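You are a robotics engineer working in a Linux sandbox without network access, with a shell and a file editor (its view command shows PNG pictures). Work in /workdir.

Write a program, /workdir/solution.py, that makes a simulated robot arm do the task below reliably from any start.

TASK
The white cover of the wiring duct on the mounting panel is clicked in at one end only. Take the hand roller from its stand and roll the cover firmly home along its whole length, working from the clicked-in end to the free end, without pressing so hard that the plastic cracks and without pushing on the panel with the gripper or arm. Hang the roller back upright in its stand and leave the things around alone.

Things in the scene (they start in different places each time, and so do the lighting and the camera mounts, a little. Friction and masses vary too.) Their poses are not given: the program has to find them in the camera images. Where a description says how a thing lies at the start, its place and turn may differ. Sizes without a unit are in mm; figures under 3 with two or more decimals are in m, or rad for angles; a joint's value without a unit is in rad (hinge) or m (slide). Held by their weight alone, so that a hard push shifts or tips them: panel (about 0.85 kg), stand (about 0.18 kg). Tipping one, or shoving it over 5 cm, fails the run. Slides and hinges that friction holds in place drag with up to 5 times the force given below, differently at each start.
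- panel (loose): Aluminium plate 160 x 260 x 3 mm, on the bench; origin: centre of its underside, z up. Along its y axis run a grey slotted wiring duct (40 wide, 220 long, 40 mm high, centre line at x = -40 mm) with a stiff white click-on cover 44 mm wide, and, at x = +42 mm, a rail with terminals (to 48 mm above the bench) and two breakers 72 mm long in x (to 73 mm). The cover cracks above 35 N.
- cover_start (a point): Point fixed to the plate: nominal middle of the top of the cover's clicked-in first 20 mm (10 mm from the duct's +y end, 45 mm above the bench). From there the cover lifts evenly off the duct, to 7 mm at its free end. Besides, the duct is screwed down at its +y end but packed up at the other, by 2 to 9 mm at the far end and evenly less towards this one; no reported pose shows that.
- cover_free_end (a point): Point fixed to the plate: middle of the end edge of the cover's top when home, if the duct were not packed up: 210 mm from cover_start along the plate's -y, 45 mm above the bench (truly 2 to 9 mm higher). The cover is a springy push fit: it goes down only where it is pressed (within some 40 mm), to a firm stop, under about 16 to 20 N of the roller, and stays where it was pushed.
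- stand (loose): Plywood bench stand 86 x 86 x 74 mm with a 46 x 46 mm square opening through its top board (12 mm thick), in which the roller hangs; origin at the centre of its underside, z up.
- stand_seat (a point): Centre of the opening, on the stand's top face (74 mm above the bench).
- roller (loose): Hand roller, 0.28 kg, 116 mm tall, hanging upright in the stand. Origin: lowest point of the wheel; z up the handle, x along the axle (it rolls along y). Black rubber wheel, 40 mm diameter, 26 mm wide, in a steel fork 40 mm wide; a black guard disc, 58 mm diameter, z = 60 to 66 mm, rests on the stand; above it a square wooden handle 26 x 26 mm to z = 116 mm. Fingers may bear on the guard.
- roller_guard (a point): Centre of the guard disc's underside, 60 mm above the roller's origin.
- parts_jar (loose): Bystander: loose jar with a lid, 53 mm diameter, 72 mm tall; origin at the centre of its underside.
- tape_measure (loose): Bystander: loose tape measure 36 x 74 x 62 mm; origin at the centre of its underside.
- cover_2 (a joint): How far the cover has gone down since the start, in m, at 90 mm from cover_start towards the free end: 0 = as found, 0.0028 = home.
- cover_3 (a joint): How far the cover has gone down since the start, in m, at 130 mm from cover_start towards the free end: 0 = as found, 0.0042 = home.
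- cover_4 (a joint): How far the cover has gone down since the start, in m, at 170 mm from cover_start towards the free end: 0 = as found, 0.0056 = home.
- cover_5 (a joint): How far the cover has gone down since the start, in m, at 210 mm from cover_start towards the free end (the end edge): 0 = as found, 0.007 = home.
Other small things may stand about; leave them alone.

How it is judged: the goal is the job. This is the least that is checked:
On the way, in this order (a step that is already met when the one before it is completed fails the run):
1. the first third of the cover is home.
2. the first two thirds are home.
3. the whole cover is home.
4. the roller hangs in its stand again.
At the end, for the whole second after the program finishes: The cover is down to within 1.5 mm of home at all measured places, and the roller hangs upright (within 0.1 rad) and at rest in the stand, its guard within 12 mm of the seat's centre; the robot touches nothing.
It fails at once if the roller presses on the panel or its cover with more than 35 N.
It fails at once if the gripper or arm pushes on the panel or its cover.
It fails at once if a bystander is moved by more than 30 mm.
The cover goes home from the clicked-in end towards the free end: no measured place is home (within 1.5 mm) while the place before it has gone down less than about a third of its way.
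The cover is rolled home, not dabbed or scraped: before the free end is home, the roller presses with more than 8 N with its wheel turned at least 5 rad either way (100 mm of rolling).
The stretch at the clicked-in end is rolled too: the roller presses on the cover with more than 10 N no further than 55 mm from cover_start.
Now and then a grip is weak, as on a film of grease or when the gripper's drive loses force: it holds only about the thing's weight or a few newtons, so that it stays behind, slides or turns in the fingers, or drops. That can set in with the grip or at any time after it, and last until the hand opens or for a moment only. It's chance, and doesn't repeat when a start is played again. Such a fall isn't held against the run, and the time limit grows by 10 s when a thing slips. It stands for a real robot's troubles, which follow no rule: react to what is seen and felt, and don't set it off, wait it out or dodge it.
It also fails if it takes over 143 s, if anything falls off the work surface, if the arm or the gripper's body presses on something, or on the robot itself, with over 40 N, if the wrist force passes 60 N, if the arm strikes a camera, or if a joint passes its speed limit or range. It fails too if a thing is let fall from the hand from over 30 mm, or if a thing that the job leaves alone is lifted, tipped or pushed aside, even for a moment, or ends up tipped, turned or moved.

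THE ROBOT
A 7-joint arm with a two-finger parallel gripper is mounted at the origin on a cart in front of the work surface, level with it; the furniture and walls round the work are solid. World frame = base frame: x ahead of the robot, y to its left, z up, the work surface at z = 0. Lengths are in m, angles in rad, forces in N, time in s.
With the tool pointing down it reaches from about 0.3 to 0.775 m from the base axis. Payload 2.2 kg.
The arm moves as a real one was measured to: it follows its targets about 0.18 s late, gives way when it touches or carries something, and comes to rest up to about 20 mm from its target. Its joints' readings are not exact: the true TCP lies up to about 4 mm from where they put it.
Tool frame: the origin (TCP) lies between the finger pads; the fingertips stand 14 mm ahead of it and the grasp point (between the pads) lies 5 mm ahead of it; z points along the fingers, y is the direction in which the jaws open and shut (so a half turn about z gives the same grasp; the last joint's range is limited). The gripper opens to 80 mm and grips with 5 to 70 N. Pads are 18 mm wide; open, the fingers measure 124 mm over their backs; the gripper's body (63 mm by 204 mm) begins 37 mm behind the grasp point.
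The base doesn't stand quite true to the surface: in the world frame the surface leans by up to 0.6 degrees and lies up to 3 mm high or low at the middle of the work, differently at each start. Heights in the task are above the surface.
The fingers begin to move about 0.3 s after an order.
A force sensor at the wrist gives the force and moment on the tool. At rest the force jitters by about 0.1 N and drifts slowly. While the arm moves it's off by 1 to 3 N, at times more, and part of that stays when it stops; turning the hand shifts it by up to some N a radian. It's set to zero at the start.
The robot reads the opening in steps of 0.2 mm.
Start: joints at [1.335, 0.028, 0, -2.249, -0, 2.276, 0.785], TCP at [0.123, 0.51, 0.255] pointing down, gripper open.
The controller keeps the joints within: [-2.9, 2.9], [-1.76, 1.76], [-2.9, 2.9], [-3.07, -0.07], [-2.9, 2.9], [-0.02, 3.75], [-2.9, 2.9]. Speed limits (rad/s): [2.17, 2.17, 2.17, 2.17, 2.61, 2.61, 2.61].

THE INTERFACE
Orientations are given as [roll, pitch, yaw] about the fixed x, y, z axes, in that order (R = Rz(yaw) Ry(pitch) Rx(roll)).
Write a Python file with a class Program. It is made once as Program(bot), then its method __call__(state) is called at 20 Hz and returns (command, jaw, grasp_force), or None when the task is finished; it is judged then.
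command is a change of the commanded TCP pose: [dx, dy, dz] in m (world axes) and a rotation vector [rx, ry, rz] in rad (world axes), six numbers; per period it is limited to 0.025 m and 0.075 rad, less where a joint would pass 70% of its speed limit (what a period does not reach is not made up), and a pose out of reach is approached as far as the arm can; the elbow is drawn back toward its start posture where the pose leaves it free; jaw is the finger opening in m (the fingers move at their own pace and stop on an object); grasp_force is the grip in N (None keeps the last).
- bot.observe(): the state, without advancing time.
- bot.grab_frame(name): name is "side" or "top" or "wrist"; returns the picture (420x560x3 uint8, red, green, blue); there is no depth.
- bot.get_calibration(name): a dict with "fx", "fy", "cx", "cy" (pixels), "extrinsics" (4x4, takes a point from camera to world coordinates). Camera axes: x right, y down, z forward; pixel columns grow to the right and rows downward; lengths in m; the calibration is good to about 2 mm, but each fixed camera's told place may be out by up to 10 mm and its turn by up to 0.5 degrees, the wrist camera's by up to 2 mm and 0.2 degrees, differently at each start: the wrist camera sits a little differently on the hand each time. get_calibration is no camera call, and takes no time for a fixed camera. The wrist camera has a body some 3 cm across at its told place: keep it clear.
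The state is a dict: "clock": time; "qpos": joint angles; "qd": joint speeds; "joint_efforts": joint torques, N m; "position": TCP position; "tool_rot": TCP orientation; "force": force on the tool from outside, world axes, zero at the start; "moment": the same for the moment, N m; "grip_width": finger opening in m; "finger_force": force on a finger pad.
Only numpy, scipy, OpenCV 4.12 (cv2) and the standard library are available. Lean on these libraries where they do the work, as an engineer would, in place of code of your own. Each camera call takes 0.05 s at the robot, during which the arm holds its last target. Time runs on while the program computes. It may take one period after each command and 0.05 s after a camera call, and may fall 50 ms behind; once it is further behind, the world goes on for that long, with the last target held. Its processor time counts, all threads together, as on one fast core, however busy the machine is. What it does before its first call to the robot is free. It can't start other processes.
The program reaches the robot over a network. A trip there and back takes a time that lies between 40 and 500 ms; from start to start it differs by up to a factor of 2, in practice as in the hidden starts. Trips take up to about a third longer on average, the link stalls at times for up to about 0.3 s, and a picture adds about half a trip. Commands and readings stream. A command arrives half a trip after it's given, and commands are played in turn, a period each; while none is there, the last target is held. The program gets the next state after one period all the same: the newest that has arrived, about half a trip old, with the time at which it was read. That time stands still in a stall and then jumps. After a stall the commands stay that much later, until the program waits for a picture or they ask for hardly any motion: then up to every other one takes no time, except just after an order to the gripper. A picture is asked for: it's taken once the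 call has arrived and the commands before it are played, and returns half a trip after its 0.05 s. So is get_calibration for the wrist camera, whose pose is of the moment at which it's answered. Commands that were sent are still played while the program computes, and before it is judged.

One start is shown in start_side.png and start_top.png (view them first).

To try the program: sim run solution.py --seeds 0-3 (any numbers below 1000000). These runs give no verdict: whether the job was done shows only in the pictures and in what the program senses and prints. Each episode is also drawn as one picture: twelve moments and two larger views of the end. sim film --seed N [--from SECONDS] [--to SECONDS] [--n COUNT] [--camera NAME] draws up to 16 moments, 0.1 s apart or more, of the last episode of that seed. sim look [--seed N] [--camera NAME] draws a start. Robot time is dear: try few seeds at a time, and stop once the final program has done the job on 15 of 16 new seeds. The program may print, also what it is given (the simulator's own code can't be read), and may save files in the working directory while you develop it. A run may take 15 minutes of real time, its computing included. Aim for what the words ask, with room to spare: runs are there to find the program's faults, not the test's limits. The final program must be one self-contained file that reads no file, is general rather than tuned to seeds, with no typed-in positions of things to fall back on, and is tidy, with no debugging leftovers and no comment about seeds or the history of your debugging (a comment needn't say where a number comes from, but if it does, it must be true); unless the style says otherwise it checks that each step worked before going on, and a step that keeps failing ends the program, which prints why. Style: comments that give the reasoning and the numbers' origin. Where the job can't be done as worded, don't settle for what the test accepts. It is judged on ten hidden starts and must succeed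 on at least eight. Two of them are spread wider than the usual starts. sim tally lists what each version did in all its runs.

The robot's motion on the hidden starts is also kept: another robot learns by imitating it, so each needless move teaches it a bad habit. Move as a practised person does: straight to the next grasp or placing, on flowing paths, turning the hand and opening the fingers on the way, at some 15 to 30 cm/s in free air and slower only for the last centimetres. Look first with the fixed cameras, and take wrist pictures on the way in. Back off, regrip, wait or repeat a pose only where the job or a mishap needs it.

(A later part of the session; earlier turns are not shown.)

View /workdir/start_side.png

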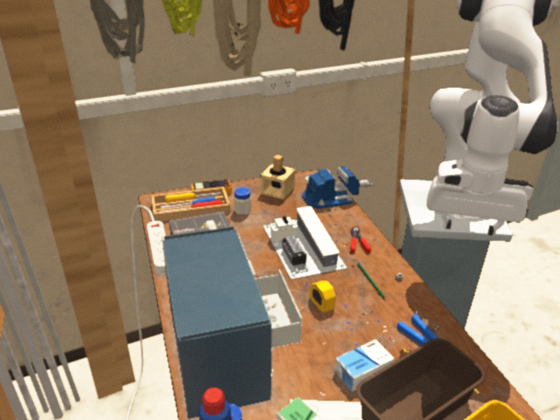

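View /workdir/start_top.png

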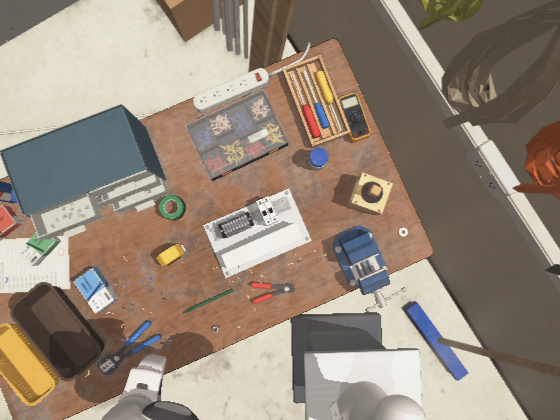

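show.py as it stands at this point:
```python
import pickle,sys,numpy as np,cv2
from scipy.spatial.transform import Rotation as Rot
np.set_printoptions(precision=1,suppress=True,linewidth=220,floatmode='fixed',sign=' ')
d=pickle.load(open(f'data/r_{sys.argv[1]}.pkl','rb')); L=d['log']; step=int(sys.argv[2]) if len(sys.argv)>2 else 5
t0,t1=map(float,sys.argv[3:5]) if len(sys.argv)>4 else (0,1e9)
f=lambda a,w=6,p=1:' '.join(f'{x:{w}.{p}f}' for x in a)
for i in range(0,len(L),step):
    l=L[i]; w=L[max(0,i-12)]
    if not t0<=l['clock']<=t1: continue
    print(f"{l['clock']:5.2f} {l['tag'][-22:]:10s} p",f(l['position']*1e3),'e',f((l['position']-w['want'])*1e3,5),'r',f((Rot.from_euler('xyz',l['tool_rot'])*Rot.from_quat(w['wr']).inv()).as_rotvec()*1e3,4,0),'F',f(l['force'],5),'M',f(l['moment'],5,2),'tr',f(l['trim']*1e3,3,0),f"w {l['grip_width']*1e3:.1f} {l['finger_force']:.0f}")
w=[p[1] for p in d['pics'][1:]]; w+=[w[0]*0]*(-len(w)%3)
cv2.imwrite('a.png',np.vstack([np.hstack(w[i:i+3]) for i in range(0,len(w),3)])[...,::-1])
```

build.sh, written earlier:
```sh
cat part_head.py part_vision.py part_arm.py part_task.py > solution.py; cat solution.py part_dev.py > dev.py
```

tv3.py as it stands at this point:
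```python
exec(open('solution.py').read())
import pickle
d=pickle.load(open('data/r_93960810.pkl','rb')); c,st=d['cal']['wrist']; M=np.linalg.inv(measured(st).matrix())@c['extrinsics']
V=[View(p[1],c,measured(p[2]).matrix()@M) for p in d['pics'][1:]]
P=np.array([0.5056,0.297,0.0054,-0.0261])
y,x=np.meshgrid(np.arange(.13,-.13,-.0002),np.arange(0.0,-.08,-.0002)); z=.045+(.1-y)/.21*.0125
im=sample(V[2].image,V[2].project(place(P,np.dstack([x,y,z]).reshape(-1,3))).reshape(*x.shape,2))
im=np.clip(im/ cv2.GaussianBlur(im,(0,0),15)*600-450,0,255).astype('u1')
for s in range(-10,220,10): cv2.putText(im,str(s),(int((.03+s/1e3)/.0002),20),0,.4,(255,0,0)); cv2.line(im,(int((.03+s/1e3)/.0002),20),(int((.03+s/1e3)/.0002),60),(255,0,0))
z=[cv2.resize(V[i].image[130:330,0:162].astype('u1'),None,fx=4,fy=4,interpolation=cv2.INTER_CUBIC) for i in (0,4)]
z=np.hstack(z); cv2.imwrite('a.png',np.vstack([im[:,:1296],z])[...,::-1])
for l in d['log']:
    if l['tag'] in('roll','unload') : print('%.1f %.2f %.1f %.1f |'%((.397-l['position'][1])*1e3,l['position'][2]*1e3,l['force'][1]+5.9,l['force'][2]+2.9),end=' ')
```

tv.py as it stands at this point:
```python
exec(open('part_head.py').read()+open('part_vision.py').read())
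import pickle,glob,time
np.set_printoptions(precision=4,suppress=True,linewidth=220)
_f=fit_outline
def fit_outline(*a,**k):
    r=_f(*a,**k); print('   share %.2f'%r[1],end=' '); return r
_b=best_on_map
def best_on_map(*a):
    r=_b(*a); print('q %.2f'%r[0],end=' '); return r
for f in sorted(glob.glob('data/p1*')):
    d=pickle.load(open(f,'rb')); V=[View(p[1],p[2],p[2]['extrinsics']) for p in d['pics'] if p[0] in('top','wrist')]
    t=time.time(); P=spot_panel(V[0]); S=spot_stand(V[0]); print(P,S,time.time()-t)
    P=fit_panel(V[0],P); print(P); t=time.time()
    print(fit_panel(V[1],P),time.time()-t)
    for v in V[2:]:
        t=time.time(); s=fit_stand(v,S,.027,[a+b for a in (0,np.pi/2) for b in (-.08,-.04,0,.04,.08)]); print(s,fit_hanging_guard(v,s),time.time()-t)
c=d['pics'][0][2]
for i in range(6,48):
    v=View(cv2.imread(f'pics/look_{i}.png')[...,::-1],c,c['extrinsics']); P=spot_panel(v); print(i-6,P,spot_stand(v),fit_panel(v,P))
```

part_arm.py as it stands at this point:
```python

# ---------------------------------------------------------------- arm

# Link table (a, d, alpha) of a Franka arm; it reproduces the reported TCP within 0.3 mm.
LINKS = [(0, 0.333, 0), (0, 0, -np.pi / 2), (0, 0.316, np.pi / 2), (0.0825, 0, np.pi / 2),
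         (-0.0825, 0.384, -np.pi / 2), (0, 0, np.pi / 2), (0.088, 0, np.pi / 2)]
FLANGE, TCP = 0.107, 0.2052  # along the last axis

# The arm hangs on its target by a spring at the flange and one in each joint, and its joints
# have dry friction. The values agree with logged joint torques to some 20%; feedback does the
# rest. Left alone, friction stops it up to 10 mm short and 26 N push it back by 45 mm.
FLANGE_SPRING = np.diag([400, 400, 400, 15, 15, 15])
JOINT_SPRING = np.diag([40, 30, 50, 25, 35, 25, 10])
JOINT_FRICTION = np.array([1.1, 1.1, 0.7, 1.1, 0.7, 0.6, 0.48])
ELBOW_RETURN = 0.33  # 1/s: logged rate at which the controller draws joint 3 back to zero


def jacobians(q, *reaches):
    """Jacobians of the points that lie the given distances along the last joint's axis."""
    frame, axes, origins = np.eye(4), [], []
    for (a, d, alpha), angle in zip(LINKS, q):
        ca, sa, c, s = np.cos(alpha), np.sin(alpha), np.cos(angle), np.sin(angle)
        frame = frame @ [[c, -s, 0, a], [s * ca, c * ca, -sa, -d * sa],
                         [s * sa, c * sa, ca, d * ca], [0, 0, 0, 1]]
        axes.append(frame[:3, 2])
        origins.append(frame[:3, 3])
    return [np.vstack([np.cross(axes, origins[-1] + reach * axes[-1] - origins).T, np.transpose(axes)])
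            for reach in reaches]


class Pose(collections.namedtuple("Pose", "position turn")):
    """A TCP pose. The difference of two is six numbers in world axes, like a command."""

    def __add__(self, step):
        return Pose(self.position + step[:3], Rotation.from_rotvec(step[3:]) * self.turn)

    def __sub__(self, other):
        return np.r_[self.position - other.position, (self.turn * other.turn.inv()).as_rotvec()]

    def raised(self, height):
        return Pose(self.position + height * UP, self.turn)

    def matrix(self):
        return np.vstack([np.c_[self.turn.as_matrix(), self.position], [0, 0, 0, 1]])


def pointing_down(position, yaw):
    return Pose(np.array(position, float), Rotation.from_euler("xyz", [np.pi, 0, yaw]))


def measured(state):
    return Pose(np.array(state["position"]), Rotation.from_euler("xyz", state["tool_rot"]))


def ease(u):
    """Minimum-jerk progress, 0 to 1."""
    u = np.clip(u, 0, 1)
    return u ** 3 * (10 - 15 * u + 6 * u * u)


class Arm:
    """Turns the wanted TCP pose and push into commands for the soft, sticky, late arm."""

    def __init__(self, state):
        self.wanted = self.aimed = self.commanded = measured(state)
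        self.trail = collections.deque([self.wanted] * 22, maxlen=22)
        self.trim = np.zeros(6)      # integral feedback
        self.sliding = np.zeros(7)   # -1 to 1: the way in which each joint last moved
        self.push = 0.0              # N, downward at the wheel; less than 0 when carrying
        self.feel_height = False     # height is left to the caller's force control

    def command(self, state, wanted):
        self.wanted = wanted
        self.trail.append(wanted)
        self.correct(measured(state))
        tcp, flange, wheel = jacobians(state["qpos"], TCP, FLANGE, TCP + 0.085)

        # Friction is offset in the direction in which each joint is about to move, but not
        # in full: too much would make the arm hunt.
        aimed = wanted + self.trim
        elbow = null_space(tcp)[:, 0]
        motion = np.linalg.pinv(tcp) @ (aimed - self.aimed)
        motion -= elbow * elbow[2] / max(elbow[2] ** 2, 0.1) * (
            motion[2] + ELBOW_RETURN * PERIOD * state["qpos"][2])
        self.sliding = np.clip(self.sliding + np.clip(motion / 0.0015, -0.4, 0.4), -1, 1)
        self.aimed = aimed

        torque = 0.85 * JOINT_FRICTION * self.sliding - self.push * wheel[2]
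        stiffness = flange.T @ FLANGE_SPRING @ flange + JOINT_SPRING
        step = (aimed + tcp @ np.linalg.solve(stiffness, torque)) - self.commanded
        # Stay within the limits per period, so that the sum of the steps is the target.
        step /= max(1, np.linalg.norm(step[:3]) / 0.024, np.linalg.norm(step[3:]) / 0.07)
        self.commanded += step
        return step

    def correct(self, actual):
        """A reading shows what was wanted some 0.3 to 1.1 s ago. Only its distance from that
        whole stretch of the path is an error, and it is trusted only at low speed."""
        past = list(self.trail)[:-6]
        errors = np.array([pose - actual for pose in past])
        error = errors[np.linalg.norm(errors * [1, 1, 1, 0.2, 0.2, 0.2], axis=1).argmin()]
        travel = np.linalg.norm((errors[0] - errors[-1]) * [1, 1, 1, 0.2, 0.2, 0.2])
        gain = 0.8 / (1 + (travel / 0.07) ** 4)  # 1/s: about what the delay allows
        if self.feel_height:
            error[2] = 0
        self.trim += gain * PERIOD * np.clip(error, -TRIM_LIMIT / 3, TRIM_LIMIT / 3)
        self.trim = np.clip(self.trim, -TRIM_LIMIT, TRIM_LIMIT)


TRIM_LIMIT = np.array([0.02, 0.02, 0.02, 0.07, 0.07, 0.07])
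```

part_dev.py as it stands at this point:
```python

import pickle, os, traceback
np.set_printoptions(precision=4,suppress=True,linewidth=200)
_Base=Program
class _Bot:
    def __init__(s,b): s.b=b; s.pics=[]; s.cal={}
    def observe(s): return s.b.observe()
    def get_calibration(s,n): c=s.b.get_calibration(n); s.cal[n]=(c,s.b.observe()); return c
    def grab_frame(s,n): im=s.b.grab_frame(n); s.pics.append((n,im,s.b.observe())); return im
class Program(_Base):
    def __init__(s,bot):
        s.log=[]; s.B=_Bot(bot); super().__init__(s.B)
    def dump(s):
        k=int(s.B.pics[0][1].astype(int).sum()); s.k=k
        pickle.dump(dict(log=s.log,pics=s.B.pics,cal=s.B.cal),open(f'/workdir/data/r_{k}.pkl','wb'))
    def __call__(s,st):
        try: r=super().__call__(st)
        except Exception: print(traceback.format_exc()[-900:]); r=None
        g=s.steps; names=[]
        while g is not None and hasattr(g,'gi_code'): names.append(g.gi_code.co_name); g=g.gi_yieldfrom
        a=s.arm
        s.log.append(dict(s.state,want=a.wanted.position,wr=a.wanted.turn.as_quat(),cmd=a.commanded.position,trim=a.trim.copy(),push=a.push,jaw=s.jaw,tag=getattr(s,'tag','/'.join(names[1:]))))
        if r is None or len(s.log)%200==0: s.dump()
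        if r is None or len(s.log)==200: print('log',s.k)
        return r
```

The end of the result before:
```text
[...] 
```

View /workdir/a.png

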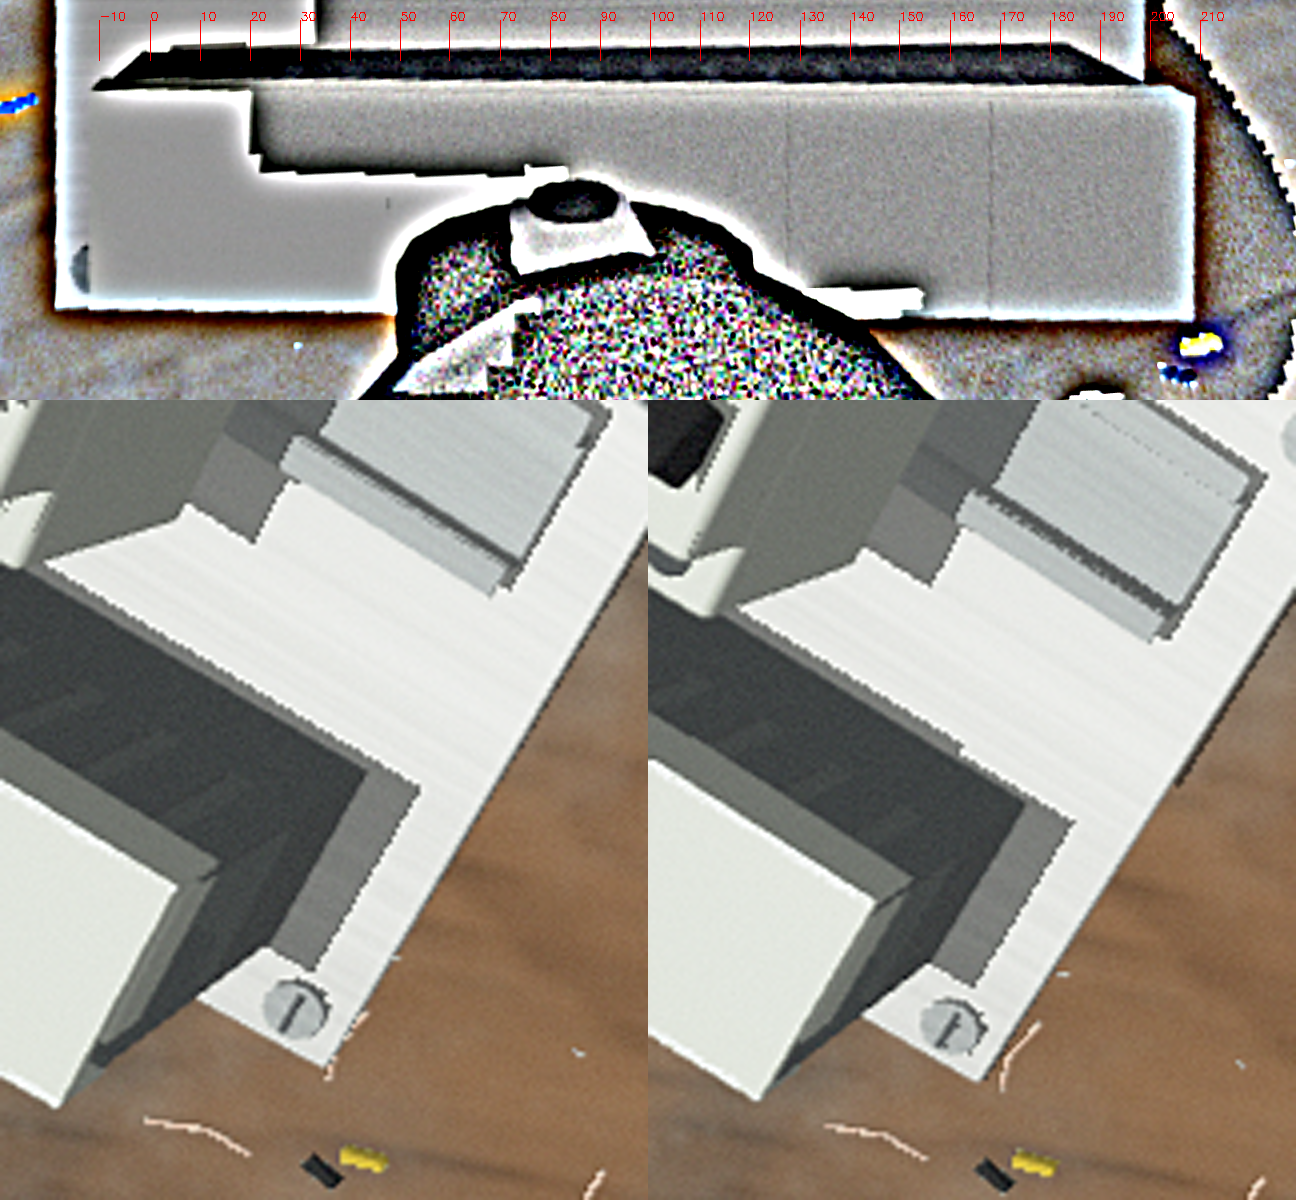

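```bash
cd /workdir; python3 show.py 93960810 1 26.4 27.4
```

View /workdir/pics/part_0_0.png

```text
26.43 unload     p  467.7  200.9  139.6 e   1.5   5.5   7.2 r    0   -3   -0 F   8.1  -1.4  21.5 M  1.12 -1.09 -0.07 tr -10 -12   5 -11  35  -2 w 25.7 60
26.47 unload     p  467.7  200.6  139.6 e   1.6   5.1   7.3 r    0   -3   -0 F   8.3  -1.4  21.7 M  1.08 -1.09 -0.07 tr -10 -12   5 -11  35  -2 w 25.7 60
26.52 unload     p  467.7  200.0  139.6 e   1.6   4.5   7.3 r    0   -3   -1 F   8.0  -1.5  21.8 M  0.97 -1.08 -0.06 tr -10 -12   5 -11  35  -2 w 25.7 60
26.57 unload     p  467.7  199.2  139.6 e   1.6   3.7   7.3 r    0   -3   -1 F   8.1  -2.3  21.9 M  0.83 -1.08 -0.06 tr -10 -12   5 -11  35  -2 w 25.7 60
26.62 unload     p  467.7  198.3  139.7 e   1.6   2.8   7.2 r   -0   -3   -2 F   7.6  -2.6  22.3 M  0.69 -1.04 -0.06 tr -10 -12   5 -11  35  -2 w 25.7 60
26.67 unload     p  467.7  197.2  139.7 e   1.6   1.7   7.0 r   -0   -2   -2 F   8.0  -3.1  22.5 M  0.48 -1.05 -0.06 tr -10 -12   5 -11  35  -2 w 25.7 60
26.70 back       p  467.7  196.4  139.7 e   1.6   0.9   6.6 r   -0   -2   -3 F   7.8  -3.9  22.3 M  0.24 -1.06 -0.06 tr -10 -12   5 -11  35  -2 w 25.7 60
26.75 back       p  467.7  194.8  139.7 e   1.6  -0.7   5.9 r   -0   -1   -4 F   8.3  -6.3  22.2 M -0.24 -1.13 -0.06 tr -10 -12   5 -11  35  -2 w 25.7 60
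26.86 back       p  467.6  188.6  138.4 e   1.4  -6.8   3.8 r   -2    2   -8 F  10.0 -10.4  14.7 M -1.62 -1.82 -0.08 tr -10 -12   5 -11  35  -1 w 25.7 60
26.91 back       p  465.7  184.0  135.3 e  -0.5 -11.5  -0.1 r   -5   10  -11 F   8.6  -7.1   2.0 M -0.68 -1.04 -0.08 tr -10 -12   5 -10  35  -1 w 25.7 60
26.92 back       p  465.0  183.3  134.4 e  -1.2 -12.2  -1.9 r   -6   12  -11 F   8.3  -7.4   1.4 M -0.69 -0.96 -0.08 tr -10 -11   5 -10  34  -1 w 25.7 60
26.92 back       p  465.0  183.3  134.4 e  -1.2 -12.2  -2.7 r   -6   12  -11 F   8.3  -7.4   1.4 M -0.69 -0.96 -0.08 tr -10 -11   5 -10  34  -0 w 25.7 60
26.92 back       p  465.0  183.3  134.4 e  -1.2 -12.2  -3.5 r   -6   12  -11 F   8.3  -7.4   1.4 M -0.69 -0.96 -0.08 tr -10 -11   5 -10  33   0 w 25.7 60
26.92 back       p  465.0  183.3  134.4 e  -1.2 -12.2  -4.1 r   -6   12  -11 F   8.3  -7.4   1.4 M -0.69 -0.96 -0.08 tr -10 -11   5  -9  33   1 w 25.7 60
27.12 back       p  444.9  176.1  111.9 e -21.3 -19.4 -27.1 r  -27   64   -7 F   3.7  -5.9  -5.2 M -0.19 -0.11 -0.05 tr -10 -10   5  -8  32   1 w 25.7 60
27.20 back       p  444.9  177.1  112.9 e -21.2 -18.3 -26.3 r  -26   62   -5 F   4.0  -5.6  -3.7 M -0.12 -0.25 -0.05 tr -10 -10   5  -7  31   1 w 25.7 60
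27.25 back       p  445.9  177.8  115.4 e -20.3 -17.7 -24.0 r  -24   57   -5 F   4.6  -5.8  -4.3 M -0.12 -0.27 -0.06 tr  -9 -10   5  -7  30   1 w 25.7 60
27.28 back       p  446.7  178.2  117.7 e -19.4 -17.3 -21.7 r  -22   53   -5 F   5.3  -5.6  -4.2 M -0.14 -0.29 -0.05 tr  -9 -10   5  -6  29   2 w 25.7 60
27.33 back       p  448.1  178.8  122.0 e -18.0 -16.7 -17.5 r  -19   47   -5 F   4.9  -5.9  -3.7 M -0.40 -0.19 -0.04 tr  -9  -9   5  -5  28   2 w 25.7 60
27.38 back       p  448.9  179.2  126.6 e -17.2 -16.3 -13.3 r  -17   43   -5 F   4.7  -5.9  -3.5 M -0.19 -0.24 -0.05 tr  -8  -9   5  -4  27   2 w 25.7 60
```

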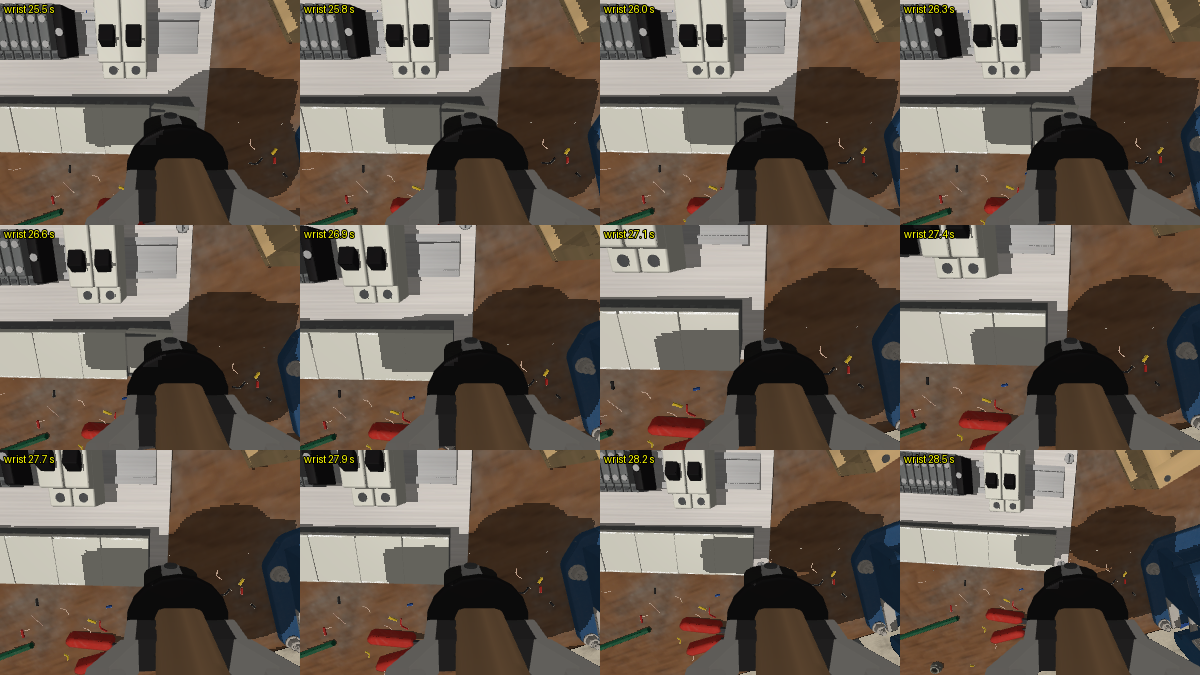

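```bash
cd /workdir; cat > tv4.py <<'E'
exec(open('solution.py').read())
import pickle,glob
np.set_printoptions(precision=4,suppress=True,linewidth=220)
def six(v,pose,outline,shade):
    def at(p): return placed(p[:4],outline)*0+ (Rotation.from_rotvec([p[4],p[5],0])*Rotation.from_euler('z',p[3])).apply(outline.reshape(-1,3)-c).reshape(outline.shape)+p[:3]+c
    c=np.array([0,0,outline[0,0,2]])
    return fit_outline(v,shade,at,np.r_[pose,0,0],np.array([.02,.02,.02,.1,.2,.2]),(3,3,3))
def pan(v,P):
    o=rectangle(*PLATE,.003,60); parts=[box((-0.066, -0.014), (-0.114, 0.114), (0.003, 0.064)),box((0.002, 0.082), (-0.075, -0.020), (0.003, 0.076))]
    o=o[~v.covered(place(P,o[:,0]),[place(P,x) for x in parts])]
    return six(v,P,o,v.log[...,2]-.5*v.log[...,0])
for f in sorted(glob.glob('data/p1*')):
    d=pickle.load(open(f,'rb')); V=[View(p[1],p[2],p[2]['extrinsics']) for p in d['pics'] if p[0] in('top','wrist')]
    P=spot_panel(V[0]); S=spot_stand(V[0]); P=fit_panel(V[0],P); P[2]=0
    print('panel',pan(V[1],fit_panel(V[1],P)))
    for v in V[2:]:
        s=fit_stand(v,S,.03,[-.08,-.04,0,.04]); print(s,six(v,s,stand_outline(),v.log[...,1]))
d=pickle.load(open('data/r_93960810.pkl','rb')); c,st=d['cal']['wrist']; M=np.linalg.inv(measured(st).matrix())@c['extrinsics']
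V=[View(p[1],c,measured(p[2]).matrix()@M) for p in d['pics'][1:]]
print(pan(V[2],np.array([0.5056,0.297,0.0054,-0.0261])))
for i in (0,1,3,4):
    s=fit_stand(V[i],np.array([0.5998,0.0844,0.0038,0.5764]),.01,[0]); print(s, s is not None and six(V[i],s,stand_outline(),V[i].log[...,1]))
for p in d['pics']: print(p[2]['clock'],p[2]['position'],p[2]['qpos'])
print([ (round(l['clock'],2),round(l['position'][1],4)) for l in d['log'] if 14.2<l['clock']<15.6])
E
python3 tv4.py; sim film --seed 0 --from 25.4 --to 26.9 --n 6 --camera wrist
```

```text
panel (array([ 0.5082,  0.297 ,  0.0037, -0.0295, -0.014 , -0.0084]), np.float64(1.0))
[0.5989 0.0825 0.004  0.5737] (array([ 0.5989,  0.0824,  0.0036,  0.5734, -0.009 ,  0.0005]), np.float64(0.9666666666666667))
[0.5994 0.0849 0.0032 0.5751] (array([ 0.5993,  0.085 ,  0.003 ,  0.5761, -0.0103, -0.002 ]), np.float64(0.95))
[0.5992 0.0819 0.0033 0.5769] (array([ 0.5993,  0.0819,  0.0031,  0.5759, -0.0102,  0.0007]), np.float64(0.9916666666666667))
panel (array([ 0.5323,  0.2255,  0.0002,  0.392 , -0.0218, -0.003 ]), np.float64(1.0))
[ 0.5441 -0.1032  0.0024  0.2254] (array([ 0.5441, -0.1034,  0.0015,  0.224 , -0.0193,  0.0089]), np.float64(0.95))
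[ 0.5452 -0.1003  0.0012  0.2262] (array([ 0.5451, -0.1003,  0.0007,  0.2264, -0.0159,  0.009 ]), np.float64(0.85))
[ 0.5446 -0.1034  0.0015  0.2259] (array([ 0.5445, -0.1035,  0.0005,  0.2258, -0.0206,  0.0058]), np.float64(1.0))
(array([ 0.5057,  0.2983,  0.004 , -0.0281, -0.0264, -0.0062]), np.float64(1.0))
[0.5998 0.0844 0.0038 0.5767] (array([ 0.5998,  0.0844,  0.0036,  0.5757, -0.0054,  0.0067]), np.float64(1.0))
[0.5991 0.0867 0.0027 0.5781] (array([ 0.599 ,  0.0867,  0.0028,  0.579 , -0.0082,  0.0017]), np.float64(0.7555555555555555))
[0.6001 0.084  0.003  0.5758] (array([ 0.6001,  0.084 ,  0.003 ,  0.5757,  0.012 , -0.005 ]), np.float64(0.7833333333333333))
[0.5997 0.0837 0.0032 0.575 ] (array([ 0.5996,  0.0837,  0.0029,  0.5759, -0.0117, -0.0002]), np.float64(1.0))
1.1417 [0.1225 0.5099 0.2521] [ 1.3349  0.0324  0.0001 -2.2493  0.      2.2766  0.7854]
6.1583 [0.591  0.083  0.1876] [ 0.4109  0.3362 -0.283  -2.032   0.136   2.3535  0.2577]
11.175 [0.6027 0.0869 0.1037] [ 0.2109  0.509  -0.0687 -1.9982  0.06    2.5096  0.3124]
15.4083 [0.4889 0.3286 0.2406] [ 0.5344  0.2237  0.0612 -2.0256 -0.0247  2.2481  1.3924]
30.5667 [0.5959 0.081  0.2001] [ 0.1938  0.3193 -0.059  -2.0006  0.0102  2.3125  0.3382]
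36.9917 [0.5998 0.0865 0.1967] [ 0.1695  0.333  -0.0281 -1.9911  0.0157  2.3249  0.3382]
[(14.22, np.float64(0.2579)), (14.28, np.float64(0.2683)), (14.32, np.float64(0.2781)), (14.4, np.float64(0.2913)), (14.45, np.float64(0.299)), (14.5, np.float64(0.3059)), (14.55, np.float64(0.3119)), (15.41, np.float64(0.3286)), (15.46, np.float64(0.3286)), (15.53, np.float64(0.3286)), (15.58, np.float64(0.3286))]
picture: /workdir/pics/part_1_0.png
```

```bash
cd /workdir; cat >> part_vision.py <<'E'

def roller_in_hand(hold):
    """The roller's pose in the tool frame. hold = (x, y, z) of the guard's top and its tilt
    about the jaws' axis, the only way it can turn between the pads."""
    turn = Rotation.from_euler("xy", [np.pi, hold[3]])
    return Pose(hold[:3] - turn.apply(GUARD_TOP * UP), turn)


def held_outline(view, hold):
    """What the wrist camera sees of a held roller: the guard, the near rim of the wheel and
    the foot of the light handle on the dark guard."""
    roller = roller_in_hand(hold)
    wheel = dark_disc(0, 0, 0, 0.020, 48)[..., [2, 0, 1]] + [0.013, 0, 0.020]
    foot = np.array([[[0.013, y, GUARD_TOP], [0.013, y + 0.001, GUARD_TOP]]
                     for y in np.linspace(-0.008, 0.008, 12)])
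    parts = np.concatenate([wheel, foot])
    parts = roller.turn.apply(parts.reshape(-1, 3)).reshape(parts.shape) + roller.position
    return np.concatenate([guard_outline(view, hold[:3], roller.turn), parts])


FINGERS = box((-0.011, 0.011), (-0.045, 0.045), (-0.015, 0.015))  # shut on the handle, tool frame


def fit_hold(view, expected):
    """How the roller sits in the hand (see roller_in_hand); view is in the tool frame."""
    def visible(hold):
        outline = held_outline(view, hold)[:, 0]
        guard, wheel = outline[:72], outline[72:120]
        return np.r_[~view.covered(guard, [wheel, FINGERS]) & (guard[:, 0] > hold[0]),
                     ~view.covered(wheel, [guard]) & (abs(wheel[:, 1]) > 0.008), np.ones(12, bool)]

    shade = view.log[..., 0]
    slope = np.dstack(np.gradient(cv2.GaussianBlur(shade, (0, 0), 2))[::-1])

    def score(hold):
        pixels, normal = pixels_and_normals(view, held_outline(view, hold)[visible(hold)])
        return np.tanh((sample(slope, pixels[None])[0] * normal).sum(1) / 0.05).mean()

    def refine(start):
        seen = visible(start)
        return fit_outline(view, shade, lambda v: held_outline(view, v)[seen], start,
                           np.array([0.004, 0.002, 0.006, 0.06]), (9, 5, 3))

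    hold, share = refine(expected)
    if share < 0.75:  # it has moved: try it slid along the fingers and swung about the pads
        tried = [np.array([x + z * np.sin(tilt), 0, z * np.cos(tilt), tilt])
                 for x in (-0.003, 0, 0.003) for z in np.arange(0.018, 0.058, 0.003)
                 for tilt in np.arange(-0.3, 0.31, 0.06)]
        hold, share = max(map(refine, sorted(tried, key=score)[-3:]), key=lambda fit: fit[1])
    return hold if share > 0.55 else None

E
sh build.sh; cat > tv5.py <<'E'
exec(open('solution.py').read())
import pickle,glob,time
np.set_printoptions(precision=4,suppress=True,linewidth=220)
_f=fit_outline
def fit_outline(*a,**k):
    r=_f(*a,**k); print('   share %.2f'%r[1],end=' '); return r
def draw(v,pts,k=2):
    im=cv2.resize(v.image.astype('u1'),None,fx=k,fy=k,interpolation=cv2.INTER_CUBIC)
    for p in (v.project(pts)+.5)*k-.5: cv2.circle(im,tuple(np.round(p*4).astype(int)),4,(255,0,0),-1,cv2.LINE_AA,2)
    return im
d=pickle.load(open('data/r_93960810.pkl','rb')); c,st=d['cal']['wrist']; M=np.linalg.inv(measured(st).matrix())@c['extrinsics']
o=[]
for i,e in ((3,[0,0,.02,0]),(4,[0,0,.02,0]),(3,[0,0,.04,0.2])):
    v=View(d['pics'][i][1],c,M); t=time.time(); h=fit_hold(v,np.array(e)); print(h,time.time()-t)
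    o.append(draw(v,held_outline(v,h)[:,0])[380:780,400:900])
cv2.imwrite('a.png',np.hstack(o)[...,::-1])
E
python3 tv5.py
```

View /workdir/a.png

```text
   share 0.76 [-0.0012  0.0015  0.0171 -0.002 ] 0.029925823211669922
   share 0.70    share 0.71    share 0.57    share 0.77 [-0.0012  0.0013  0.015   0.0066] 0.28729796409606934
   share 0.20    share 0.46    share 0.79    share 0.73 [-0.0012  0.0015  0.0171 -0.0019] 0.3369436264038086
```

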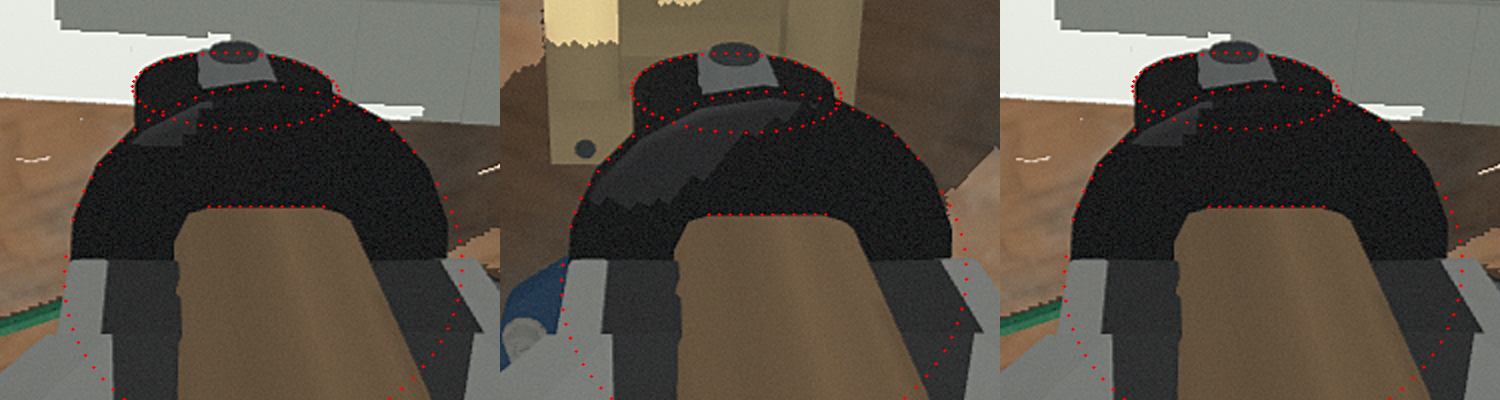

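```bash
cd /workdir; cat > tv6.py <<'E'
exec(open('tv5.py').read().split('o=[]')[0])
o=[]
for i in (2,3,4):
    v=View(d['pics'][i][1],c,M)
    I=Rotation.from_euler('x',np.pi); g=guard_outline(v,np.array([0,0,.021]),I); m=g[:,0,0]>0.003
    if i>2: m&=(g[:,0,1]>.017)|(g[:,0,1]<-.024)
    h,s=fit_outline(v,v.log[...,0],lambda p:guard_outline(v,p,I)[m],np.array([0,0.001,.021]),np.ones(3)*.01,(12,9,5,3)); print(h)
    o.append(cv2.LUT(draw(v,held_outline(v,np.r_[h,0])[:,0],3)[600:1100,650:1300],(255*(np.arange(256)/255)**.55).astype('u1')))
cv2.imwrite('a.png',np.hstack(o)[...,::-1])
E
python3 tv6.py
```

View /workdir/a.png

```text
   share 0.91 [-0.0025  0.0017  0.0219]
   share 0.93 [-0.0023  0.0018  0.0232]
   share 0.93 [-0.0023  0.0017  0.0211]
```

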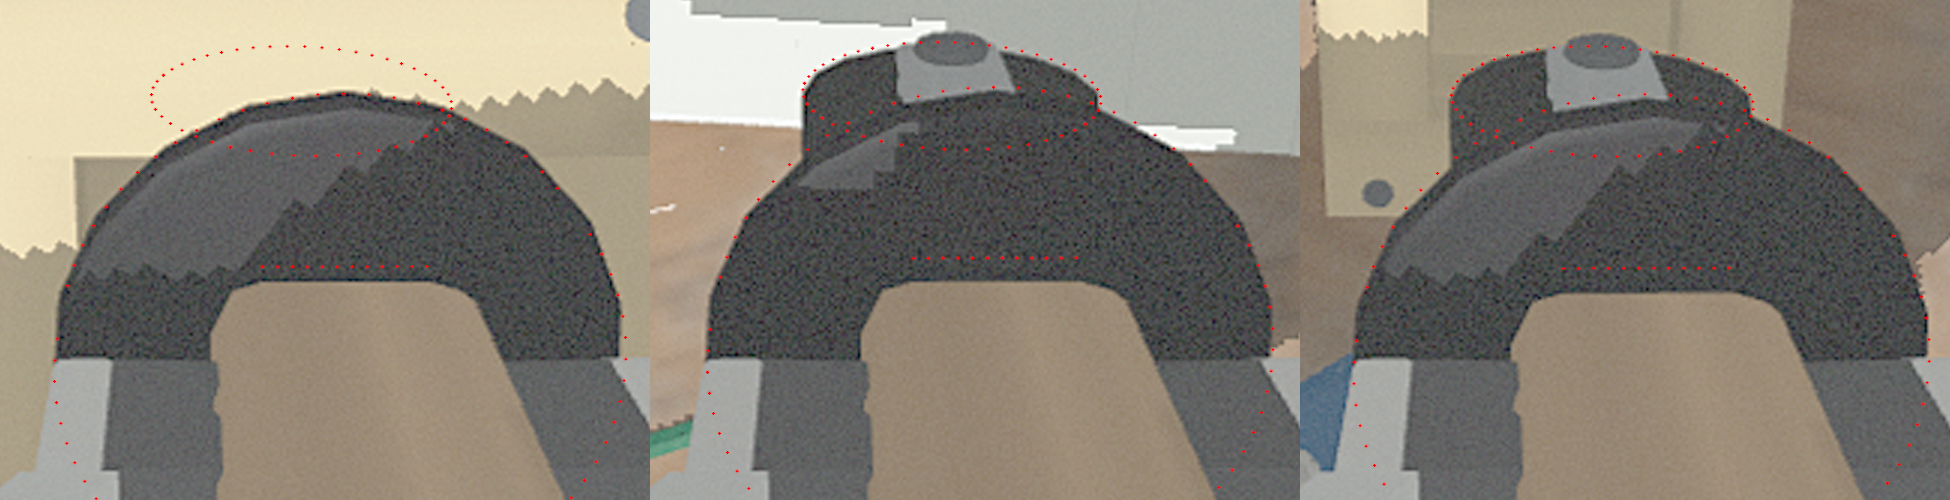

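```bash
cd /workdir; python3 - <<'E'
s=open('part_vision.py').read()
s=s.replace("dark_disc(0, 0, 0, 0.020, 48)[..., [2, 0, 1]] + [0.013, 0, 0.020]","dark_disc(0, 0, 0, 0.0197, 48)[..., [2, 0, 1]] + [0.0123, 0, 0.020]")
s=s.replace("""[[[0.013, y, GUARD_TOP], [0.013, y + 0.001, GUARD_TOP]]
                     for y in np.linspace(-0.008, 0.008, 12)])""","""[[[0.013, y, 0.003], [0.013, y + 0.001, 0.003]]
                     for y in np.linspace(-0.007, 0.007, 12)]) + GUARD_TOP * UP""")
s=s.replace("""the foot of the light handle on the dark guard.\"\"\"""","""the foot of the light handle on the dark guard. Wheel and handle have rounded edges, so
    their visible rims (measured in pictures) lie a little inside the stated sizes.\"\"\"""")
open('part_vision.py','w').write(s)

s=open('part_arm.py').read()
s=s.replace("""        self.push = 0.0              # N, downward at the wheel; less than 0 when carrying
        self.feel_height = False     # height is left to the caller's force control
""","""        self.force = np.zeros(3)     # N that the hand is to exert, acting at the wheel
        self.free = True             # False while touching: giving way is then no error
""")
s=s.replace("""        self.correct(measured(state))
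""","""        if self.free:
            self.correct(measured(state))
""")
s=s.replace("- self.push * wheel[2]","+ self.force @ wheel[:3]")
s=s.replace("""        gain = 0.8 / (1 + (travel / 0.07) ** 4)  # 1/s: about what the delay allows
        if self.feel_height:
            error[2] = 0
""","""        gain = 0.9 / (1 + (travel / 0.1) ** 4)  # 1/s: about what the delay allows
""")
open('part_arm.py','w').write(s)
E
cat > part_task.py <<'E'

# ---------------------------------------------------------------- the job

WEIGHT = 0.28 * 9.81
GRIP_FORCE = 60
JAW_OPEN = 0.056       # 15 mm to spare on each side of the handle
# Guard's top ahead of the TCP when gripped. The palm is then 2 mm from the handle's end, so
# it takes the push if the handle slides in the fingers.
GRIP_DEPTH = 0.020
# Wheel heights: on the way (over a vise of 0.09), and for the look at the stand.
CARRY_HEIGHT, HOVER_HEIGHT = 0.115, 0.100

# The cover's top in the panel's frame: cover_start, and the free end with mean packing.
COVER_START = np.array([-0.040, 0.100, 0.045])
COVER_END = np.array([-0.040, -0.110, 0.0505])
COVER_LENGTH = 0.210
PRESS = 26.0           # N: between the 20 N that seat the cover and the 35 N that crack it
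DRAG = 4.0             # N: logged rolling drag is 2.5 to 6.5 N


class Mishap(Exception):
    """A step did not work out; the job goes on from whatever state things are in."""


class Program:
    def __init__(self, bot):
        self.bot = bot
        self.state = bot.observe()
        self.arm = Arm(self.state)
        self.jaw = 0.08
        self.hold = None          # how the roller sits in the hand, while it does
        self.cover_home = False
        self.steps = self.job()

    def __call__(self, state):
        self.state = state
        wanted = next(self.steps, None)
        if wanted is None:
            return None
        return self.arm.command(self.state, wanted), self.jaw, GRIP_FORCE

    def job(self):
        self.survey()
        try:
            yield from self.take_roller()
            yield from self.roll_cover()
            yield from self.hang_roller()
        except Mishap as e:
            print(self.state['clock'], e)
            self.arm.force[:] = 0
            yield from self.move((self.arm.wanted.raised(0.06), 1.5, 0))
            yield from self.look()
            self.bot.grab_frame('top'); self.bot.grab_frame('side')

    def wait(self, seconds):
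        for _ in range(round(seconds / PERIOD)):
            yield self.arm.wanted

    def move(self, *legs):
        start = last = self.arm.wanted
        plan, end = [], 0.0
        for goal, seconds, overlap in legs:
            plan.append((goal - last, end - overlap, seconds))
            last, end = goal, end - overlap + seconds
        for t in np.arange(PERIOD, end + PERIOD, PERIOD):
            pose = start
            for step, begin, seconds in plan:
                pose += step * ease((t - begin) / seconds)
            yield pose

    def look(self):
        yield from self.wait(0.3)
        image = self.bot.grab_frame("wrist")
        self.state = self.bot.observe()
        self.arm.trail.extend([self.arm.wanted] * self.arm.trail.maxlen)
        return View(image, self.lens, measured(self.state).matrix() @ self.mount)

    def survey(self):
        before = self.bot.observe()["clock"]
        self.lens = self.bot.get_calibration("wrist")
        self.state = self.bot.observe()
        self.trip = self.state["clock"] - before
        self.mount = np.linalg.inv(measured(self.state).matrix()) @ self.lens["extrinsics"]
        lens = self.bot.get_calibration("top")
        top = View(self.bot.grab_frame("top"), lens, lens["extrinsics"])
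        self.panel = fit_panel(top, spot_panel(top))
        self.stand = spot_stand(top)
        print('top', self.panel, self.stand, 'trip', self.trip)

    def wheel_at(self, position, yaw):
        roller = roller_in_hand(self.hold)
        turn = Rotation.from_euler("z", yaw) * roller.turn.inv()
        return Pose(position - turn.apply(roller.position), turn)

    def wheel(self):
        hand = measured(self.state)
        return hand.position + hand.turn.apply(roller_in_hand(self.hold).position)

    def look_with_roller(self):
        view = yield from self.look()
        hold = fit_hold(View(view.image, self.lens, self.mount), self.hold)
        print('hold', hold, self.state['grip_width'], self.state['finger_force'])
        if hold is None:
            raise Mishap('no roller')
        self.hold = hold
        hand = measured(self.state)
        solids = [box((-0.032, 0.032), (-0.032, 0.032), (hold[2] - 0.05, hold[2] + 0.008)),
                  box((-0.024, 0.024), (-0.022, 0.022), (hold[2], hold[2] + 0.066)),
                  box((-0.012, 0.012), (-0.06, 0.06), (-0.02, 0.016))]
        return view, [hand.turn.apply(solid) + hand.position for solid in solids]

    def take_roller(self):
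        self.jaw = JAW_OPEN
        rough = self.stand
        look = pointing_down(place(rough, [-0.010, 0, 0.18]), rough[3])
        yield from self.move((look.raised(0.04), 3.2, 0), (look, 1.3, 1.1))
        view = yield from self.look()
        self.stand = fit_stand(view, rough, 0.035, [a + b for a in (0, -np.sign(rough[3] + 1e-6) * np.pi / 2) for b in (-.09, -.045, 0, .045, .09)])
        guard = fit_hanging_guard(view, self.stand)
        print('stand', self.stand, guard)
        self.panel[:2] += self.stand[:2] - rough[:2]
        self.panel[2] = self.stand[2]
        grasp = pointing_down(guard + GRIP_DEPTH * UP, self.stand[3])
        yield from self.move((grasp.raised(0.045), 0.9, 0), (grasp, 1.5, 0.6))
        self.jaw = 0.0
        self.arm.free = False
        for _ in range(50):
            yield grasp
            if self.state["finger_force"] > 0.5 * GRIP_FORCE:
                break
        print('grasp', measured(self.state) - grasp, self.state['grip_width'], self.state['finger_force'])
        self.hold = np.array([0, 0, GRIP_DEPTH + 0.001, 0])
        self.arm.force = WEIGHT * UP
        self.arm.free = True

    def roll_cover(self):
        look = self.wheel_at(place(self.panel, [-0.015, -0.035, CARRY_HEIGHT]), self.panel[3])
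        lifted = self.arm.wanted.raised(look.position[2] - self.arm.wanted.position[2])
        yield from self.move((lifted, 1.7, 0), (look, 1.8, 0.55))
        view, solids = yield from self.look_with_roller()
        seen = fit_panel(view, self.panel, solids)
        print('panel', seen, self.panel)
        hand = measured(self.state).position
        panel = np.r_[place(np.r_[hand, self.panel[3] - seen[3]], seen[:3] - hand), self.panel[3]]
        start, end = place(panel, COVER_START), place(panel, COVER_END)
        along = (end - start) / COVER_LENGTH

        def at(distance):
            return self.wheel_at(start + distance * along, seen[3])

        def progress():
            return (self.wheel() - start)[:2] @ along[:2]

        distance = 0.005
        yield from self.move((at(distance).raised(0.035), 1.3, 0), (at(distance), 1.4, 0.8))
        zero = self.state["force"][2]
        self.arm.free = False
        push = PRESS - 2
        for u in np.arange(0.05, 1.01, 0.05):
            self.arm.force = (WEIGHT - push * ease(u)) * UP
            yield at(distance)
        lag = round((self.trip + 0.2) / PERIOD)
        asked = [distance] * lag
        record = []
        speed = 0
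        for tick in range(400):
            pressing = self.state["force"][2] - zero
            record.append((progress(), self.wheel()[2], pressing, (self.state['force'] @ along)))
            ahead = progress() + distance - asked[-lag]
            if ahead > COVER_LENGTH - 0.002:
                break
            if tick > lag:
                push += 0.8 * PERIOD * (PRESS - pressing)
            speed = min(speed + 0.07 * PERIOD, np.clip(1.2 * (COVER_LENGTH - 0.008 - ahead), 0.014, 0.055))
            distance += speed * PERIOD
            asked.append(distance)
            self.arm.force = (WEIGHT - push) * UP + DRAG * ease(tick / 10) * along
            yield at(distance)
        print('stop', distance, ahead, push)
        force = self.arm.force
        for i, u in enumerate(np.arange(1, 8) / 7):
            self.arm.force = WEIGHT * UP + (force - WEIGHT * UP) * (1 - ease(u)) * [0, 0, 1]
            yield at(distance + (COVER_LENGTH - 0.004 - distance) * min(1, 2 * u))
            record.append((progress(), self.wheel()[2], self.state["force"][2] - zero, (self.state['force'] @ along)))
        for pose in self.move((self.arm.wanted.raised(0.07), 1.0, 0)):
            yield pose
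            record.append((progress(), self.wheel()[2], self.state["force"][2] - zero, (self.state['force'] @ along)))
        self.record = np.array(record)
        self.arm.free = True

    def hang_roller(self):
        look = self.wheel_at(place(self.stand, [0, 0, HOVER_HEIGHT]), self.stand[3])
        yield from self.move((look.raised(0.015), 1.7, 0), (look, 0.7, 0.6))
        view, solids = yield from self.look_with_roller()
        self.stand = fit_stand(view, self.stand, 0.012, [-0.06, -0.03, 0, 0.03, 0.06], solids)
        print('stand', self.stand)
        seat = self.wheel_at(place(self.stand, [0, 0, STAND_TOP + GUARD_THICKNESS - GUARD_TOP]), self.stand[3])
        yield from self.move((seat.raised(0.075), 0.7, 0), (seat, 1.9, 0.3))
        self.arm.force = np.zeros(3)
        self.arm.free = False
        yield from self.wait(0.6)
        print('seat', measured(self.state) - seat)
        self.jaw, self.hold = JAW_OPEN, None
        yield from self.wait(0.5)
        self.arm.free = True
        yield from self.move((seat.raised(0.08), 1.1, 0))
        view = yield from self.look()
        stand = fit_stand(view, self.stand, 0.012, [-0.06, -0.03, 0, 0.03, 0.06])
        print('end', stand, fit_hanging_guard(view, stand))
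E
sed -i 's/push=a.push/push=a.force.copy()/; s/cal=s.B.cal)/cal=s.B.cal,record=getattr(s,"record",None))/; s/if r is None or len(s.log)==200/if r is None/' part_dev.py; sh build.sh; python3 tv5.py; sim run dev.py --seeds 0-3
```

```text
   share 0.89 [-0.0024  0.0018  0.0223  0.0073] 0.03740334510803223
   share 0.89 [-0.0023  0.0016  0.02    0.0133] 0.036241769790649414
   share 0.20    share 0.94    share 0.89    share 0.89 [-0.0023  0.0018  0.022   0.0066] 0.33760666847229004
seed 0: ran (19.88 s, 1.18 s of it while the program computed)
  peaks (forces smoothed over 0.04 s; joint_speed as a share of its limit): {'wrist_N': 1.02, 'joint_speed': 0.38}
  printed:
    top [ 0.5072  0.306   0.0179 -0.0018] [0.604 0.09  0.    0.576] trip 0.325
    stand [0.5994 0.0843 0.0033 0.5772] [0.5999 0.0859 0.0833]
    grasp [-0.0021 -0.0005 -0.0022 -0.0049  0.001   0.0005] 0.025877999999999998 59.38219450414181
    hold None 0.000454 0.0
    13.5833 no roller
    log 93960810
seed 1: ran (32.44 s, 0.77 s of it while the program computed)
  peaks (forces smoothed over 0.04 s; joint_speed as a share of its limit): {'wrist_N': 25.57, 'joint_speed': 0.32}
  printed:
    top [0.5206 0.2465 0.003  0.4239] [ 0.536  -0.082   0.      0.2618] trip 0.2333
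    stand [ 0.5462 -0.1002  0.0014  0.2265] [ 0.544  -0.0997  0.0814]
    grasp [-0.0019  0.001  -0.0003  0.0048  0.0007  0.003 ] 0.025651 59.58467245101929
    hold [ 0.0009 -0.      0.0214  0.0003] 0.025651 59.57672417163849
    panel [ 0.5346  0.2285 -0.0016  0.3952] [0.5308 0.2283 0.0014 0.4239]
    stop 0.20967683230333972 0.2098669879994316 25.625676533560224
    hold [ 0.0008 -0.0001  0.0216  0.0014] 0.025651 59.57647204399109
    stand [ 0.5483 -0.101   0.0024  0.2241]
    seat [ 0.0003  0.0001 -0.0009  0.0043  0.0014 -0.0026]
    end [ 0.5453 -0.1013  0.0008  0.2246] [ 0.5477 -0.1036  0.0808]
    log 92329260
seed 2: ran (31.1 s, 0.72 s of it while the program computed)
  peaks (forces smoothed over 0.04 s; joint_speed as a share of its limit): {'wrist_N': 24.13, 'joint_speed': 0.26}
  printed:
    top [0.5045 0.2708 0.017  0.256 ] [ 0.58    0.05    0.     -0.0524] trip 0.15
    stand [ 0.572   0.0428 -0.0014 -0.0228] [0.572  0.0428 0.0786]
    grasp [-0.002   0.0002 -0.0017 -0.0009  0.0008  0.007 ] 0.025651 58.55868458747864
    hold [0.0013 0.0015 0.0195 0.0191] 0.025651 59.974713921546936
    panel [ 0.5015  0.2609 -0.0017  0.2258] [ 0.4965  0.2636 -0.0014  0.256 ]
    stop 0.21090935047870635 0.20852629724748079 25.310478645098147
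    hold [0.0011 0.0015 0.0201 0.0189] 0.025651 59.97486412525177
    stand [ 0.5718  0.0416 -0.0012 -0.0246]
    seat [-0.0022  0.0002 -0.0008  0.0025  0.0026 -0.0041]
    end [ 0.5721  0.0415 -0.0012 -0.0219] [0.5707 0.0389 0.0788]
    log 95612551
seed 3: ran (31.77 s, 0.74 s of it while the program computed)
  peaks (forces smoothed over 0.04 s; joint_speed as a share of its limit): {'wrist_N': 23.67, 'joint_speed': 0.37}
  printed:
    top [ 0.4601  0.2598  0.0122 -0.0543] [0.644  0.03   0.     0.1571] trip 0.1833
    stand [ 0.6438  0.0343 -0.0007  0.17  ] [0.6419 0.0336 0.0793]
    grasp [ 0.0002  0.0005 -0.0007 -0.0039 -0.0005  0.0001] 0.025651 59.9047315120697
    hold [-0.0001  0.0015  0.0206  0.0226] 0.025651 59.894118905067444
    panel [ 0.4663  0.2616 -0.0029 -0.0872] [ 0.4599  0.2641 -0.0007 -0.0543]
    stop 0.21069337360954124 0.20928764048677506 27.29007293900029
    hold [-0.0001  0.0014  0.0207  0.0229] 0.025651 59.894574880599976
    stand [0.6453 0.0345 0.0008 0.1698]
    seat [-0.0026  0.0001 -0.0017  0.0014  0.0043  0.0016]
    end [0.6452 0.0335 0.0004 0.1683] [0.6442 0.032  0.0804]
    log 92416886
seed 0 drawn, picture: /workdir/pics/film_9_0.png
seed 1 drawn, picture: /workdir/pics/film_9_1.png
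seed 2 drawn, picture: /workdir/pics/film_9_2.png
seed 3 drawn, picture: /workdir/pics/film_9_3.png
4 run
```

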